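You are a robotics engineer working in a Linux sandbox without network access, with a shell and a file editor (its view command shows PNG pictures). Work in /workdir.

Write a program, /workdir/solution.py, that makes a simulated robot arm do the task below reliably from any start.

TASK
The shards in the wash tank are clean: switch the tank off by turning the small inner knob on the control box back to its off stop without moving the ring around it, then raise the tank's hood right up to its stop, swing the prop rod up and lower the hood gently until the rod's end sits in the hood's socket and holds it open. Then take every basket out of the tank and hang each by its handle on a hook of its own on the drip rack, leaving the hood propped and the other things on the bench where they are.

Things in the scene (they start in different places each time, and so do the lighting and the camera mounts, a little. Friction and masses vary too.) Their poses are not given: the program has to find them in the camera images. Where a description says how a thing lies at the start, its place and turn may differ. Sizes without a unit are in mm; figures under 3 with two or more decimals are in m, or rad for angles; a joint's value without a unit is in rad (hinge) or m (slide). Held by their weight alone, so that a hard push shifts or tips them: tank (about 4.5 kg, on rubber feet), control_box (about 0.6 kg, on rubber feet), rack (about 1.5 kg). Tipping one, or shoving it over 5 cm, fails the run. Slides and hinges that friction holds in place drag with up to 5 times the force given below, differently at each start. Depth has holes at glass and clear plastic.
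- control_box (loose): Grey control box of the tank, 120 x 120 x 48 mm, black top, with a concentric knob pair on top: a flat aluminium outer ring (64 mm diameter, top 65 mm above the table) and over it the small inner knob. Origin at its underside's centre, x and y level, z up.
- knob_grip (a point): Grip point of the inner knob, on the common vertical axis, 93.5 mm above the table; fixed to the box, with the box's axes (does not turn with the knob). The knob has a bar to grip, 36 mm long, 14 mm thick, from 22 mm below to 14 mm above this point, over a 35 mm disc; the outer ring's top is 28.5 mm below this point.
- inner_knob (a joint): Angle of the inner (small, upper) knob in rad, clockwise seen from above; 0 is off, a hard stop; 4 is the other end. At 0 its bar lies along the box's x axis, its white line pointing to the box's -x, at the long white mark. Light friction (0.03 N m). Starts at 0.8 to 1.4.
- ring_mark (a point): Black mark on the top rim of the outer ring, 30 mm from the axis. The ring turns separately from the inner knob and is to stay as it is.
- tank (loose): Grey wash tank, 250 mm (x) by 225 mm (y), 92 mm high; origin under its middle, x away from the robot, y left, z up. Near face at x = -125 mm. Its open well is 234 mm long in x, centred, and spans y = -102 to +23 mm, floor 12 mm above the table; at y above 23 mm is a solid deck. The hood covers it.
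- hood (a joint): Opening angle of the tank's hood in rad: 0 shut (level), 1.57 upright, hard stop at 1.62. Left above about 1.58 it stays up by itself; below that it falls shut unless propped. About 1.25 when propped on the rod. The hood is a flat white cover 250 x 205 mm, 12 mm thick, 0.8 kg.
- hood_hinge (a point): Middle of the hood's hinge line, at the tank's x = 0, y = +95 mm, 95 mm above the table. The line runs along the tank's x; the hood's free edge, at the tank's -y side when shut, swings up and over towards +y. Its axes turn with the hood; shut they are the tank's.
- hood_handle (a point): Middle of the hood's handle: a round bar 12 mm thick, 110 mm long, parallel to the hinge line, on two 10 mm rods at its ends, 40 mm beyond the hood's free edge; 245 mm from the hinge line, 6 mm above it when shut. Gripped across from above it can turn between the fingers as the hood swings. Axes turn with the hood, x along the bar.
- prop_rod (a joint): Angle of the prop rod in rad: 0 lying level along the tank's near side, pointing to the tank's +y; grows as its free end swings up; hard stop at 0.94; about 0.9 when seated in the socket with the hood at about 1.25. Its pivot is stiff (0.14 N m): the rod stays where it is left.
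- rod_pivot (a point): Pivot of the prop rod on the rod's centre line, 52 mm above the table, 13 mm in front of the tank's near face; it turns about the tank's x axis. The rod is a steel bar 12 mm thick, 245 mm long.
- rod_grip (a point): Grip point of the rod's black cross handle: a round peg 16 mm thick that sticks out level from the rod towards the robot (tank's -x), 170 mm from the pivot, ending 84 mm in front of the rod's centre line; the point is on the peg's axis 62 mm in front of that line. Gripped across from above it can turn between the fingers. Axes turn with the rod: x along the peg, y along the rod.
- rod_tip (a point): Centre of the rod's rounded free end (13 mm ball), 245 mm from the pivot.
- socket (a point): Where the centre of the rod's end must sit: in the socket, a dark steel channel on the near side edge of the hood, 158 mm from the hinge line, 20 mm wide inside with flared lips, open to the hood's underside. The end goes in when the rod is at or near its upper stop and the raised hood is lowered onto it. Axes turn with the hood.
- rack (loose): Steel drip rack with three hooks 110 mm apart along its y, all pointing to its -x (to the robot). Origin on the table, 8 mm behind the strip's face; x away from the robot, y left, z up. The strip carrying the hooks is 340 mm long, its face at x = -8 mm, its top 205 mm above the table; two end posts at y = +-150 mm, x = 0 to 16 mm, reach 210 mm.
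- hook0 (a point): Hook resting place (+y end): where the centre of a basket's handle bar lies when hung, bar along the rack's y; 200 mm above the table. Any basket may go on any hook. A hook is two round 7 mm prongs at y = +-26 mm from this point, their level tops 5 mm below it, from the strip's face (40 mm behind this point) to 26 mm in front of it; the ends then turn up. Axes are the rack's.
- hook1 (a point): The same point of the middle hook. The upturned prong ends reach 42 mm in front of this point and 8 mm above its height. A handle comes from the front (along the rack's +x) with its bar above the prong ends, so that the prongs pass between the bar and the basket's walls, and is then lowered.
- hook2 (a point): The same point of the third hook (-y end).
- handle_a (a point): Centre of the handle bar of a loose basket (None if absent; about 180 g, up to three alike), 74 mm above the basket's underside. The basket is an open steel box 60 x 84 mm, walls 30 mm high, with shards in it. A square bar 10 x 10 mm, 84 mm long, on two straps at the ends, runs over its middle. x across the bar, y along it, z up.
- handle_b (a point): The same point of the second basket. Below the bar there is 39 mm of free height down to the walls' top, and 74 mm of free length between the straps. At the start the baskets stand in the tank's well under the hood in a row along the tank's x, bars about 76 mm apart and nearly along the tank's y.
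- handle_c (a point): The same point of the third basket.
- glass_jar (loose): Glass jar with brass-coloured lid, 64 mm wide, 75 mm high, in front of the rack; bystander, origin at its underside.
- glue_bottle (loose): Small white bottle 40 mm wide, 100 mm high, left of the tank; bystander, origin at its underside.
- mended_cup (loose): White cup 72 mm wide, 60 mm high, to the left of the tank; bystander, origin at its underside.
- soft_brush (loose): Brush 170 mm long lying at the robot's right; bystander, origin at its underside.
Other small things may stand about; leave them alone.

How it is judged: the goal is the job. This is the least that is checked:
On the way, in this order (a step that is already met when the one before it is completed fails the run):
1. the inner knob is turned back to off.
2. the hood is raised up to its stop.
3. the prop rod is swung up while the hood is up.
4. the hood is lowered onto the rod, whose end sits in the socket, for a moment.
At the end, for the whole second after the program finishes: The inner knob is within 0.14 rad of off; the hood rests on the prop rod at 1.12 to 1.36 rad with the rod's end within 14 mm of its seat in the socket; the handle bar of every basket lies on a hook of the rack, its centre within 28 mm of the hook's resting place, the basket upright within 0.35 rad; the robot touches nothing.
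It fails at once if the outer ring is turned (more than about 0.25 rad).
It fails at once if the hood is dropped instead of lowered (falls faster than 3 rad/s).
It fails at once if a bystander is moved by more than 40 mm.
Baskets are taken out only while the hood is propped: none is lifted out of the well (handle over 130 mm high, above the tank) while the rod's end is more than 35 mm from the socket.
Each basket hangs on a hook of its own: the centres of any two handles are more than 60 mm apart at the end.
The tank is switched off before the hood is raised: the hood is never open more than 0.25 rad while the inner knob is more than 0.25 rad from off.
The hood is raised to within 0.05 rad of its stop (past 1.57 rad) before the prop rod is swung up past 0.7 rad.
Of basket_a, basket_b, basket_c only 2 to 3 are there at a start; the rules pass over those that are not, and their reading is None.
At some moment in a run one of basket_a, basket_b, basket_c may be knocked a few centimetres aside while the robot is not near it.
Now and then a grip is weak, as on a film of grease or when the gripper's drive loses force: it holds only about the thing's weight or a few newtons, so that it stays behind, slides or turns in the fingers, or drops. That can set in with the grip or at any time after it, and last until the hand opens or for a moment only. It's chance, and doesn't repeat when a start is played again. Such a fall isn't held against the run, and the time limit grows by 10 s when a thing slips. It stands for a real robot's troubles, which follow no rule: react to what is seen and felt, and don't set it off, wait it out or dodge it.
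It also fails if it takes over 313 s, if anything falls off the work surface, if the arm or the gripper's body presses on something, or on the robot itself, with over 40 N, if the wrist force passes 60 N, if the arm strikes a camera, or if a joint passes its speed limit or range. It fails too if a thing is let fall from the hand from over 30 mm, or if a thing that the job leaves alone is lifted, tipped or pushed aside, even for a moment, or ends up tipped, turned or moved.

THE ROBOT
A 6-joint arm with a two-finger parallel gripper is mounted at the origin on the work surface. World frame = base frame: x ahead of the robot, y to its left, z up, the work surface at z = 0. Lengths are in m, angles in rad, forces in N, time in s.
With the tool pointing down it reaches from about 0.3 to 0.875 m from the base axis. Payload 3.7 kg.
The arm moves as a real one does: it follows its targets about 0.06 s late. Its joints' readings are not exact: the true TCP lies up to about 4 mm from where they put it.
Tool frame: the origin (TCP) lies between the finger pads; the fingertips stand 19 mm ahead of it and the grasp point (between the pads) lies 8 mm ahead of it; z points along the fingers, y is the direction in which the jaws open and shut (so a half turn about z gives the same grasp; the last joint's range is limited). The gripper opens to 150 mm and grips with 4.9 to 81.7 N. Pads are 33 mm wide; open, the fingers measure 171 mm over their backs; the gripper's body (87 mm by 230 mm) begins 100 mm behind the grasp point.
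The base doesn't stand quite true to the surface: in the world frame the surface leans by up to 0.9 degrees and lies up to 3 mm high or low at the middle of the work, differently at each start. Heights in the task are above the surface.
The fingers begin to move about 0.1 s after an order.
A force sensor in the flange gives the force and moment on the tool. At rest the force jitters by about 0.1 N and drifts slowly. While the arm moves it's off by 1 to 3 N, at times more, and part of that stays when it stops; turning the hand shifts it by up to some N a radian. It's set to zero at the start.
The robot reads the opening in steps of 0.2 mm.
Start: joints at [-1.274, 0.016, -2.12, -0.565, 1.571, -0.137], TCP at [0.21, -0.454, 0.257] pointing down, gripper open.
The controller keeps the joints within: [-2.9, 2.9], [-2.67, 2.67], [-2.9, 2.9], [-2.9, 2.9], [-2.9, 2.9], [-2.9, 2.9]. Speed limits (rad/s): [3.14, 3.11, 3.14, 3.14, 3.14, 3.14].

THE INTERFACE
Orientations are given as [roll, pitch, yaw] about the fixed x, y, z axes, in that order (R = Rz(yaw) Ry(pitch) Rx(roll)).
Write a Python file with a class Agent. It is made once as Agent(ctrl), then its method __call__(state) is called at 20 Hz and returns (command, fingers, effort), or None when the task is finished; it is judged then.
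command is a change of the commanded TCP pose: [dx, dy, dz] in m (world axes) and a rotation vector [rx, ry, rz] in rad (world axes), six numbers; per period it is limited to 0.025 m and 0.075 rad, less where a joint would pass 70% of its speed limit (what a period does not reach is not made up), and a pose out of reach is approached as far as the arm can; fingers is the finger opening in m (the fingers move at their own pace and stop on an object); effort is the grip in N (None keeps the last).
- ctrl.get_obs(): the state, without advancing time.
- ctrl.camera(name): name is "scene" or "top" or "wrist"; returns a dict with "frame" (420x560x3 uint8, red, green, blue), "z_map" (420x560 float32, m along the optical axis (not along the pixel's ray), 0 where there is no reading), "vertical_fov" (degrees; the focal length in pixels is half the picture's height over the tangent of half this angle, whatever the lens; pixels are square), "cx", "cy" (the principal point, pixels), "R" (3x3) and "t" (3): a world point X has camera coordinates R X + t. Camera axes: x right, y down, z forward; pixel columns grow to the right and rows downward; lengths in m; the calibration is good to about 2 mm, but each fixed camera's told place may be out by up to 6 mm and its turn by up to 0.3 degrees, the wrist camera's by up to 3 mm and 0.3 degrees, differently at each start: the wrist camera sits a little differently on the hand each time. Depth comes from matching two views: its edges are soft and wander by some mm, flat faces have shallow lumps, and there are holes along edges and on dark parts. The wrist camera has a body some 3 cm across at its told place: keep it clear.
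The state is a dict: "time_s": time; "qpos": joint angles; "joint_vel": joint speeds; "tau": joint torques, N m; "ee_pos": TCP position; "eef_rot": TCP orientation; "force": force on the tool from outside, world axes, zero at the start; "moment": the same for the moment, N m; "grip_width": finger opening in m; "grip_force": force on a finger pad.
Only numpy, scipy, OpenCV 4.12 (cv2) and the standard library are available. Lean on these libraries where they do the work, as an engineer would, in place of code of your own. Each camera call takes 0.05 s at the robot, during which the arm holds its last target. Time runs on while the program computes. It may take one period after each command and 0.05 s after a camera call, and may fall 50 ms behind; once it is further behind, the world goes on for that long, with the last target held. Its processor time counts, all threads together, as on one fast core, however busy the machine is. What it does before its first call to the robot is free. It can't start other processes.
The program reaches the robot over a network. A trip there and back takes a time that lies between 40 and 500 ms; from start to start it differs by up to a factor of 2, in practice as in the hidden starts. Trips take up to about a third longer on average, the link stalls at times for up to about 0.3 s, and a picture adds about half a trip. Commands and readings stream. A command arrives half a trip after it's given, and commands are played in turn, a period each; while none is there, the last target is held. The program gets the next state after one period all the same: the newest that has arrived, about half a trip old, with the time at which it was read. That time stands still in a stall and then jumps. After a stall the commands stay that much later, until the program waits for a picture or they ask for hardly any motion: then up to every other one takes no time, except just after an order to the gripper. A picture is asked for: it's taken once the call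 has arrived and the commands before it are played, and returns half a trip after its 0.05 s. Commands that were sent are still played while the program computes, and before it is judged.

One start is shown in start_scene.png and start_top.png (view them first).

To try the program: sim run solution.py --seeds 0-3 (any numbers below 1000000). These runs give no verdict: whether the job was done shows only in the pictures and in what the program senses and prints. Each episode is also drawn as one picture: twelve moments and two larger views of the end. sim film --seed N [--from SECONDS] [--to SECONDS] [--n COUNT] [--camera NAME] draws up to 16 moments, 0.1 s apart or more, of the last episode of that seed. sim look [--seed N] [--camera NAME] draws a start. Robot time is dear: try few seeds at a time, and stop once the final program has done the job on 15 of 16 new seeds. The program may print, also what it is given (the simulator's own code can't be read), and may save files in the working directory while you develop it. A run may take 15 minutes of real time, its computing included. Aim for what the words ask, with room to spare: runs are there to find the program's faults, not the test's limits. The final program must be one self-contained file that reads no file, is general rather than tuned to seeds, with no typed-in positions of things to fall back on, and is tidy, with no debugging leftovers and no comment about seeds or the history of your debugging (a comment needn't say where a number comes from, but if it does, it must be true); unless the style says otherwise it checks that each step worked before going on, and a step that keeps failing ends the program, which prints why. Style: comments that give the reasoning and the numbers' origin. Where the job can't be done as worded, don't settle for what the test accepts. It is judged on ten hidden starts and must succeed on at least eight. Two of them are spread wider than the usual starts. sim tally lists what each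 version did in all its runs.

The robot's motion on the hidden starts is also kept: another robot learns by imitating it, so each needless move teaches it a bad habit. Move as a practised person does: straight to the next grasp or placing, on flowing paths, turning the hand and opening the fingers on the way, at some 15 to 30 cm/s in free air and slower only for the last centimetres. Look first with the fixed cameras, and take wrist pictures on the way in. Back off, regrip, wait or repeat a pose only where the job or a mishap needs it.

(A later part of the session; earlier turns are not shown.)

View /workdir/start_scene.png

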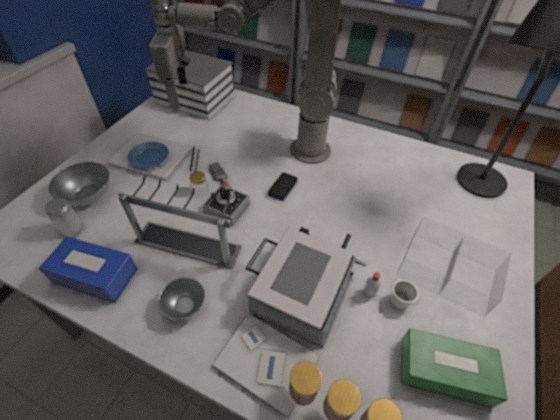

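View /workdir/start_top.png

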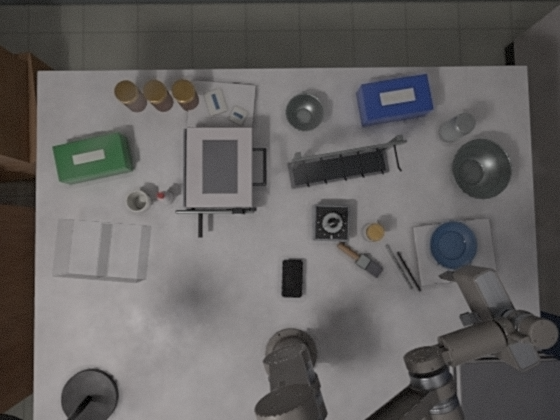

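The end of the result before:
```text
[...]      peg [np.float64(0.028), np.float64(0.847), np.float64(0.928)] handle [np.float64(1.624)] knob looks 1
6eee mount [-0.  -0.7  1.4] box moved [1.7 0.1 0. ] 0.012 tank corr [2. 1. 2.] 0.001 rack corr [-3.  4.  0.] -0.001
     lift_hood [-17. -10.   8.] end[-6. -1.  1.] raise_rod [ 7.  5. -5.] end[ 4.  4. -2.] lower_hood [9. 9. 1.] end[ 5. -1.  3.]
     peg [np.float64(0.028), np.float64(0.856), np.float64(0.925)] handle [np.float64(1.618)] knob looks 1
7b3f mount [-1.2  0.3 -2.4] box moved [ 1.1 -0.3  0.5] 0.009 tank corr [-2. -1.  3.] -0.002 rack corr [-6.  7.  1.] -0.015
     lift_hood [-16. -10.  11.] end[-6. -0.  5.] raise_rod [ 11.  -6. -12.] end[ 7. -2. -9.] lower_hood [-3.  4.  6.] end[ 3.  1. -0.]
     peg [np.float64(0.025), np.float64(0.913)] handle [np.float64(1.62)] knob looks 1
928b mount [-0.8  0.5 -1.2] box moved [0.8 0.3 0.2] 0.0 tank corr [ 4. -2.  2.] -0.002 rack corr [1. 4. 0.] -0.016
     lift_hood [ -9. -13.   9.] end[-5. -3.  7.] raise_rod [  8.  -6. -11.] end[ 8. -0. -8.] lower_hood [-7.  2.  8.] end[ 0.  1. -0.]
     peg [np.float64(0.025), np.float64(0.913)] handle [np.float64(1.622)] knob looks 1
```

```bash
cd /workdir && wc -l solution.py && sed -n 1,420p solution.py
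```

```bash
cd /workdir && sed -n 420,800p solution.py
```

```bash
cd /workdir && sed -n 800,1300p solution.py
```

```text
1455 solution.py
"""Switch the wash tank off, prop its hood open and hang its baskets on the drip rack.

The top camera says roughly where things stand; a wrist picture on the way in to a grasp fixes
them to a millimetre or two, and another as the fingers open shows whether the step worked.

All geometry is done in the level frame: the base frame turned so that the bench is z = 0.
A hand pose is [x, y, z, yaw, pitch, roll] of the TCP. With pitch and roll zero the hand points
down, its camera on the side that yaw points to; pitch > 0 leans it towards its camera and
roll > 0 to the right of that. Units are m, rad, N and s.
"""
from itertools import product

import cv2
import numpy as np
from scipy.optimize import least_squares
from scipy.spatial import cKDTree
from scipy.spatial.transform import Rotation

cv2.setNumThreads(1)        # the time of all threads counts, so more of them gain nothing

# ---- Sizes: from the task's description unless marked as measured ----
BOX_SIDE, BOX_TOP = 0.120, 0.048
KNOB_GRIP, KNOB_TOP, KNOB_THICK = 0.0935, 0.1075, 0.014
KNOB_START = 1.1                            # middle of the range the knob starts in

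HINGE = np.array([0.0, 0.095, 0.095])
HOOD_SIZE, HOOD_TOP = np.array([0.250, 0.205]), 0.107
HOOD_MIDDLE = np.array([0.0, HINGE[1] - HOOD_SIZE[1] / 2, 0.0])
HOOD_STOP, HOOD_PROPPED = 1.62, 1.25
HANDLE_OUT, HANDLE_UP, HANDLE_THICK = 0.245, 0.006, 0.012
PIVOT = np.array([-0.138, -0.110, 0.052])   # its y is measured in wrist pictures
ROD_LENGTH, ROD_STOP, ROD_SEATED = 0.245, 0.94, 0.90
PEG_OUT, PEG_THICK = 0.170, 0.016
WELL_LOW, WELL_HIGH = np.array([-0.117, -0.102]), np.array([0.117, 0.023])
TANK_TOP, WELL_FLOOR = 0.092, 0.012

HOOKS = np.array([[-0.048, y, 0.200] for y in (0.110, 0.0, -0.110)])
PRONG_RADIUS, PRONG_BELOW = 0.0035, 0.0085  # a prong's axis lies this far below a hung bar's
# Over the prong ends the bar must ride at least 13 mm above its resting height, and with more
# than 32 mm the basket's wall meets the prongs. This is the middle.
HOOK_OVER = 0.0225
BAR_HEIGHT, BAR_LENGTH, BAR_THICK, BASKET_WIDTH = 0.074, 0.084, 0.010, 0.060

# Solids are lists of boxes (middle, half size). The basket's origin is the middle of its bar;
# the straps' width, the walls' thickness and the level of the shards are measured.
BASKET = [((0, 0, 0), (0.005, 0.042, 0.005)), ((0, 0, -0.0625), (0.030, 0.042, 0.0115)),
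          *[box for s in (-1, 1) for box in (((0, s * 0.0395, -0.0245), (0.0055, 0.0025, 0.0195)),
                                             ((s * 0.0285, 0, -0.0475), (0.0015, 0.042, 0.0035)),
                                             ((0, s * 0.0405, -0.0475), (0.027, 0.0015, 0.0035)))]]
BASKET_BULK = [((0, 0, -0.0195), (0.006, 0.042, 0.0245)), ((0, 0, -0.059), (0.030, 0.042, 0.015))]
BASKET_BOUNDS = np.array([[-0.030, -0.042, -0.074], [0.030, 0.042, 0.005]])

FINGERTIP = 0.019
# The hand in the tool frame. The body's depth, the bracket and the wrist are estimates.
HAND = [((0.0, 0.0, -0.137), (0.0435, 0.115, 0.045)),       # body
        ((0.060, -0.005, -0.187), (0.030, 0.020, 0.020)),   # camera and bracket
        ((0.0, 0.0, -0.245), (0.050, 0.050, 0.065))]        # wrist
# The arm's links, fitted to logged joint angles and TCP poses.
SHOULDER_HEIGHT, UPPER_ARM, FOREARM = 0.2746, 0.4156, 0.3268
ARM_OFFSET, WRIST_LINK, WRIST_TO_TCP = 0.0682, 0.2126, 0.2578

# ---- Motion ----
PERIOD = 0.05
CRUISE, ACCEL = 0.28, 0.8
JOINT_SPEED = 1.8                           # the controller drops motion beyond 70% of 3.14 rad/s
LANDING = (0.010, 0.08)                     # the last 10 mm to a grasp go at 8 cm/s at most
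# One radian counts as 0.22 m of path, so at cruising speed the hand turns 0.064 rad a period,
# inside the controller's 0.075.
POSE_METRIC = np.array([1, 1, 1, 0.22, 0.22, 0.22])
UP = np.array([0, 0, 1.0, 0, 0, 0])
# Leaning this far from the hood takes the hand's body past the prop rod and the hood's handle.
BASKET_LEAN = 0.35
CARRY_HEIGHT = 0.235                        # a little above where a bar passes over the prongs
MOST_LEAN = 0.95                            # further over, the hand's body comes too near the bench
MOST_TILT = 0.67                            # a basket let go on its edge balances only at about 1 rad
TRIES = 5

CELL = 0.005                                # grid of the plan views


class StepFailed(Exception):
    """A step cannot be completed; the message says why."""


# ======================================================================== geometry

def wrap(angle, period=2 * np.pi):
    return (angle + period / 2) % period - period / 2


class Frame:
    """A place and a set of axes (the matrix's columns)."""

    def __init__(self, origin, axes):
        self.origin, self.axes = np.array(origin, float), np.asarray(axes, float)

    @property
    def yaw(self):
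        return np.arctan2(self.axes[1, 0], self.axes[0, 0])

    @property
    def tilt(self):
        return np.arccos(np.clip(self.axes[2, 2], -1, 1))

    def world(self, points):
        return np.asarray(points) @ self.axes.T + self.origin

    def local(self, points):
        return (np.asarray(points) - self.origin) @ self.axes

    def __matmul__(self, other):
        return Frame(self.world(other.origin), self.axes @ other.axes)

    def inverse(self):
        return Frame(-self.origin @ self.axes, self.axes.T)

    def moved(self, shift, turn=0.0):
        """This upright frame, shifted and turned about the vertical."""
        return upright(self.origin + shift, self.yaw + turn)


def upright(origin, yaw):
    c, s = np.cos(yaw), np.sin(yaw)
    return Frame(origin, [[c, -s, 0], [s, c, 0], [0, 0, 1]])


def hand_axes(pose):
    return Rotation.from_euler('xyz', np.asarray(pose)[..., [5, 4, 3]] + [np.pi, 0, 0]).as_matrix()


def hand_frame(pose):
    return Frame(pose[:3], hand_axes(pose))


def hand_pose(frame):
    """The pose of a tool frame, with the yaw that the last joint reaches without a full turn."""
    roll, pitch, yaw = Rotation.from_matrix(frame.axes * [1, -1, -1]).as_euler('xyz')
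    bearing = np.arctan2(frame.origin[1], frame.origin[0])
    return np.r_[frame.origin, bearing + wrap(yaw - bearing), pitch, roll]


def backed_off(pose, distance):
    pose = np.array(pose)
    pose[..., :3] -= distance * hand_axes(pose)[..., 2]
    return pose


def grasp_pose(point, yaw, pitch, roll, past):
    """The pose (or poses) in which the fingertips reach `past` beyond `point`."""
    pose = np.stack(np.broadcast_arrays(*np.asarray(point, float).T, yaw, pitch, roll), -1)
    return backed_off(pose, FINGERTIP - past)


def hood_point(angle, out=HANDLE_OUT, up=HANDLE_UP, x=0.0):
    """Tank coordinates of a point of the hood; by default the middle of its handle."""
    c, s = np.cos(angle), np.sin(angle)
    return HINGE + np.stack(np.broadcast_arrays(x, up * s - out * c, out * s + up * c), -1)


def rod_point(angle, out=PEG_OUT, front=0.0):
    """Tank coordinates of a point `out` along the rod and `front` along the peg."""
    return PIVOT + np.stack(np.broadcast_arrays(-front, out * np.cos(angle), out * np.sin(angle)), -1)


def prong_lines():
    """Axes of the prongs in the rack's frame: a level and an upturned piece each."""
    lines = []
    for hook, side in product(HOOKS, (-0.026, 0.026)):
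        root, bend, tip = (hook + [x, side, z] for x, z in
                           ((0.040, -PRONG_BELOW), (-0.026, -PRONG_BELOW),
                            (PRONG_RADIUS - 0.042, 0.008 - PRONG_RADIUS)))
        lines += [(root, bend), (bend, tip)]
    return np.array(lines)


PRONGS = prong_lines()


def along(lines, spacing):
    """Points spread along line segments."""
    return np.vstack([np.linspace(a, b, int(np.linalg.norm(np.subtract(b, a)) / spacing) + 2)
                      for a, b in lines])


def line_distance(points, lines):
    """Distance of each point from the nearest of the line segments."""
    start, run = lines[:, 0], lines[:, 1] - lines[:, 0]
    offset = points[:, None] - start
    share = np.clip((offset * run).sum(-1) / (run * run).sum(-1), 0, 1)
    return np.sqrt(((offset - share[..., None] * run) ** 2).sum(-1).min(1))


def box_distance(points, middle, half):
    """Signed distance from a box (or, in two dimensions, a rectangle)."""
    out = np.abs(points - middle) - half
    return np.sqrt((np.maximum(out, 0) ** 2).sum(-1)) + np.minimum(out.max(-1), 0)


def surface(boxes, spacing):
    """Points over the outside of a solid, and their normals."""
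    points, normals = [], []
    for (middle, half), axis, side in product(boxes, range(3), (-1, 1)):
        counts = np.ceil(2 * np.array(half) / spacing).astype(int)
        ticks = [h * ((2 * np.arange(n) + 1) / n - 1) for h, n in zip(half, counts)]
        ticks[axis] = [side * half[axis]]
        face = np.stack(np.meshgrid(*ticks), -1).reshape(-1, 3) + middle
        normal = side * np.eye(3)[axis]
        face = face[np.all([box_distance(face + 1e-4 * normal, *box) > 0 for box in boxes], 0)]
        points.append(face)
        normals.append(np.tile(normal, (len(face), 1)))
    return np.vstack(points), np.vstack(normals)


BASKET_SKIN, BASKET_NORMALS = surface(BASKET, 0.003)
BASKET_OUTLINE = surface(BASKET_BULK, 0.03)[0]
BASKET_CORNERS = np.array([np.add(middle, np.multiply(half, signs))
                           for (middle, half), signs in product(BASKET_BULK, product((-1, 1), repeat=3))])
# What the hand has to stay clear of: prongs, strip (its lower edge is measured) and posts.
RACK_OUTLINE = along([*(PRONGS + [0, 0, PRONG_RADIUS]),
                      *[((-0.008, -0.17, z), (-0.008, 0.17, z)) for z in (0.180, 0.205)],
                      *[((x, y, 0.02), (x, y, 0.210)) for x, y in product((0, 0.016), (-0.155, 0.155))]], 0.012)


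def tank_outline(hood, rod):
    """Points over the tank's rim, hood, handle, socket, rod and peg at the given angles."""
    rim = [(-0.125, -0.112), (0.125, -0.112), (0.125, 0.112), (-0.125, 0.112)]
    lines = [((*rim[i - 1], TANK_TOP), (*rim[i], TANK_TOP)) for i in range(4)]
    for x in np.linspace(-0.125, 0.125, 5):
        lines.append((hood_point(hood, 0, 0, x), hood_point(hood, HOOD_SIZE[1], 0, x)))
    for out, up, x in ((HOOD_SIZE[1], 0, 0.125), (HOOD_SIZE[1], 0.012, 0.125),
                       (HANDLE_OUT, 0, 0.06), (HANDLE_OUT + 0.006, HANDLE_UP, 0.06)):
        lines.append((hood_point(hood, out, up, -x), hood_point(hood, out, up, x)))
    for up in (-0.025, 0.012):      # the socket with its lips, estimated from pictures
        lines.append((hood_point(hood, 0.135, up, -0.150), hood_point(hood, 0.180, up, -0.150)))
    top = np.array([0, 0, PEG_THICK / 2])
    lines += [(PIVOT + top, rod_point(rod, ROD_LENGTH) + top),
              (rod_point(rod) + top, rod_point(rod, front=0.084) + top)]
    return along(lines, 0.018)


def basket_distance(basket, points):
    """Distance of the points from the box that bounds a basket."""
    return box_distance(basket.local(points), BASKET_BOUNDS.mean(0), np.ptp(BASKET_BOUNDS, axis=0) / 2)


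def fingers(opening):
    return [((0, side * (opening / 2 + 0.005), -0.037), (0.0165, 0.0055, 0.056)) for side in (-1, 1)]


def clearance(poses, points, boxes, mount=None):
    """Least distance between the points and boxes that ride on the hand, over all the poses.

    The boxes are given in the tool frame, or else in the frame `mount` within it.
    """
    origins, axes = poses[:, :3], hand_axes(poses)
    if mount:
        origins, axes = origins + axes @ mount.origin, axes @ mount.axes
    local = np.ascontiguousarray(((points - origins[:, None]) @ axes).transpose(2, 0, 1), np.float32)
    return min(np.sqrt(sum(np.maximum(np.abs(c - float(m)) - float(h), 0) ** 2
                           for c, m, h in zip(local, middle, half)).min()) for middle, half in boxes)


def arm_posture(poses):
    """The joint angles along a path (up to each joint's sign), and the height of the forearm's end."""
    axes = hand_axes(poses)
    tool_x, tool_z = axes[..., 0], axes[..., 2]
    wrist = poses[:, :3] - WRIST_TO_TCP * tool_z
    radius = np.maximum(np.hypot(wrist[:, 0], wrist[:, 1]), ARM_OFFSET)
    base = np.arctan2(wrist[:, 1], wrist[:, 0]) - np.arcsin(ARM_OFFSET / radius)
    outward = np.stack([np.cos(base), np.sin(base), np.zeros_like(base)], -1)
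    sideways = np.cross([0, 0, 1], outward)
    link = np.cross(tool_z, sideways)
    link /= np.linalg.norm(link, axis=1, keepdims=True)
    end = wrist - WRIST_LINK * link
    out, up = (end * outward).sum(1), end[:, 2] - SHOULDER_HEIGHT
    elbow = np.arccos(np.clip((out ** 2 + up ** 2 - UPPER_ARM ** 2 - FOREARM ** 2) / (2 * UPPER_ARM * FOREARM), -1, 1))
    shoulder = np.arctan2(out, up) - np.arctan2(FOREARM * np.sin(elbow), UPPER_ARM + FOREARM * np.cos(elbow))
    fourth = np.arccos(link[:, 2]) - shoulder - elbow
    fifth = np.arccos((tool_z * sideways).sum(1))
    last = np.arctan2((np.cross(link, tool_x) * tool_z).sum(1), (link * tool_x).sum(1))
    last += 2 * np.pi * np.round((base - poses[:, 3] - last) / (2 * np.pi))
    return np.stack([base, shoulder, elbow, fourth, fifth, last], -1), end[:, 2]


def in_reach(poses):
    """Whether every joint keeps 0.15 rad from its 2.9 rad limit, the arm is not quite stretched
    and the forearm's end stays well above the things on the bench."""
    joints, forearm_height = arm_posture(poses)
    return np.abs(joints).max() < 2.75 and joints[:, 2].min() > 0.3 and forearm_height.min() > 0.13


def best_option(options, wanted, task):
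    """Choose among (cost, choice, poses, room) options that come cheapest first.

    room(poses) is an option's clearance. Falling short of the wanted clearance adds to the
    cost, 1 for half of it; an option that touches or is out of reach is ruled out.
    """
    best, least = None, np.inf
    for cost, choice, poses, room in options:
        if cost >= least:
            break
        gap = room(poses) if in_reach(poses) else 0
        cost += 4 * max(1 - gap / wanted, 0) ** 2
        if gap > 0.001 and cost < least:
            best, least = choice, cost
    if best is None:
        raise StepFailed(f'the hand has no room to {task}')
    return best


# ======================================================================== paths

def path_length(path):
    return np.r_[0, np.cumsum(np.linalg.norm(np.diff(path, axis=0) * POSE_METRIC, axis=1))]


def sample(path, where, scale):
    return np.stack([np.interp(where, scale, column) for column in path.T], -1)


def rounded(corners, straight_out=0.4, straight_in=0.4):
    """A path from the first pose to the last that sweeps past the others in parabolas.

    The bends take all the room there is, except for a share of the first and of the last leg,
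    which stay straight for getting clear of one thing and for closing in on the next.
    """
    corners = np.asarray(corners)
    t = np.linspace(0, 1, 40)[:, None]
    pieces = [corners[:1]]
    for i in range(1, len(corners) - 1):
        corner = corners[i]
        enter = corner + (corners[i - 1] - corner) * (1 - straight_out if i == 1 else 0.5)
        leave = corner + (corners[i + 1] - corner) * (1 - straight_in if i == len(corners) - 2 else 0.5)
        pieces.append((1 - t) ** 2 * enter + 2 * t * (1 - t) * corner + t ** 2 * leave)
    return np.vstack(pieces + [corners[-1:]])


def timed(path, speed, accel, landing):
    """One pose per period along the path, from rest to rest.

    `landing` is (distance, speed) for the last stretch, or None.
    """
    length = path_length(path)
    if length[-1] < 1e-4:
        return path[-1:]
    s = np.linspace(0, length[-1], max(int(length[-1] / 0.003), 8) + 1)
    step, points = s[1], sample(path, s, length)
    heading = np.gradient(points * POSE_METRIC, step, axis=0)
    curvature = np.linalg.norm(np.gradient(heading, step, axis=0), axis=1)
    speed2 = np.minimum(speed ** 2, 1.5 * accel / np.maximum(curvature, 1e-6))
    joint_rate = np.abs(np.gradient(arm_posture(points)[0], step, axis=0)).max(1)
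    speed2 = np.minimum(speed2, (JOINT_SPEED / np.maximum(joint_rate, 1e-6)) ** 2)
    if landing:
        speed2 = np.where(s > s[-1] - landing[0], np.minimum(speed2, landing[1] ** 2), speed2)
    speed2[[0, -1]] = 0
    ramp = 2 * accel * s        # by how much the squared speed may change along the path
    speed2 = np.minimum.accumulate(speed2 - ramp) + ramp
    speed2 = np.minimum.accumulate((speed2 + ramp)[::-1])[::-1] - ramp
    v = np.sqrt(np.maximum(speed2, 0))
    clock = np.r_[0, np.cumsum(2 * step / (v[1:] + v[:-1]))]
    progress = np.interp(np.arange(0, clock[-1] / PERIOD + 3) * PERIOD, clock, s)
    return sample(points, np.convolve(progress, [0.25, 0.5, 0.25], 'valid'), s)


# ======================================================================== seeing

def grown(mask, pixels):
    return cv2.dilate(mask.astype(np.uint8), np.ones((2 * pixels + 1,) * 2, np.uint8)) > 0


def filled(mask, pixels):
    return ~grown(~grown(mask, pixels), pixels)


def thinned(points, most):
    return np.asarray(points[::len(points) // most + 1], float)


def camera_frame(picture):
    return Frame(picture['t'], picture['R']).inverse()


class View:
    """A picture's depth as a grid of points, in the frame in which `camera` is given."""

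    def __init__(self, picture, camera):
        self.camera, self.depth = camera, picture['z_map']
        rows, cols = self.depth.shape
        self.focal = rows / 2 / np.tan(np.radians(picture['vertical_fov']) / 2)
        self.centre = np.array([picture['cx'], picture['cy']])
        rays = np.ones((rows, cols, 3), np.float32)
        rays[..., 0] = (np.arange(cols) - self.centre[0]) / self.focal
        rays[..., 1] = ((np.arange(rows) - self.centre[1]) / self.focal)[:, None]
        self.rays = cv2.transform(rays, camera.axes)
        self.points = self.rays * self.depth[..., None] + camera.origin.astype(np.float32)
        self.height = self.points[..., 2]
        self.valid = self.depth > 0

    def inside(self, frame, low, high):
        """Mask of the points within a box given in the frame's coordinates."""
        back = frame.inverse()
        local = cv2.transform(self.points, np.c_[back.axes, back.origin])
        return (cv2.inRange(local, tuple(map(float, low)), tuple(map(float, high))) > 0) & self.valid

    def hide(self, frame, boxes, margin):
        """Drop the points on a solid, and the soft edge around them."""
        own = np.zeros_like(self.valid)
        for middle, half in boxes:
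            own |= self.inside(frame, np.subtract(middle, half) - margin, np.add(middle, half) + margin)
        self.valid &= ~grown(own, 3)

    def solid(self):
        """Mask without the points that soft edges leave in mid-air, where the depth jumps."""
        kernel = np.ones((3, 3), np.uint8)
        nearest = cv2.erode(np.where(self.depth > 0, self.depth, np.float32(9)), kernel)
        return self.valid & (cv2.dilate(self.depth, kernel) - nearest < 0.02 * self.depth)

    def on_plane(self, mask, height):
        """Where the masked pixels' rays meet a level plane; this is free of the depth's noise."""
        rays = self.rays[mask].astype(float)
```

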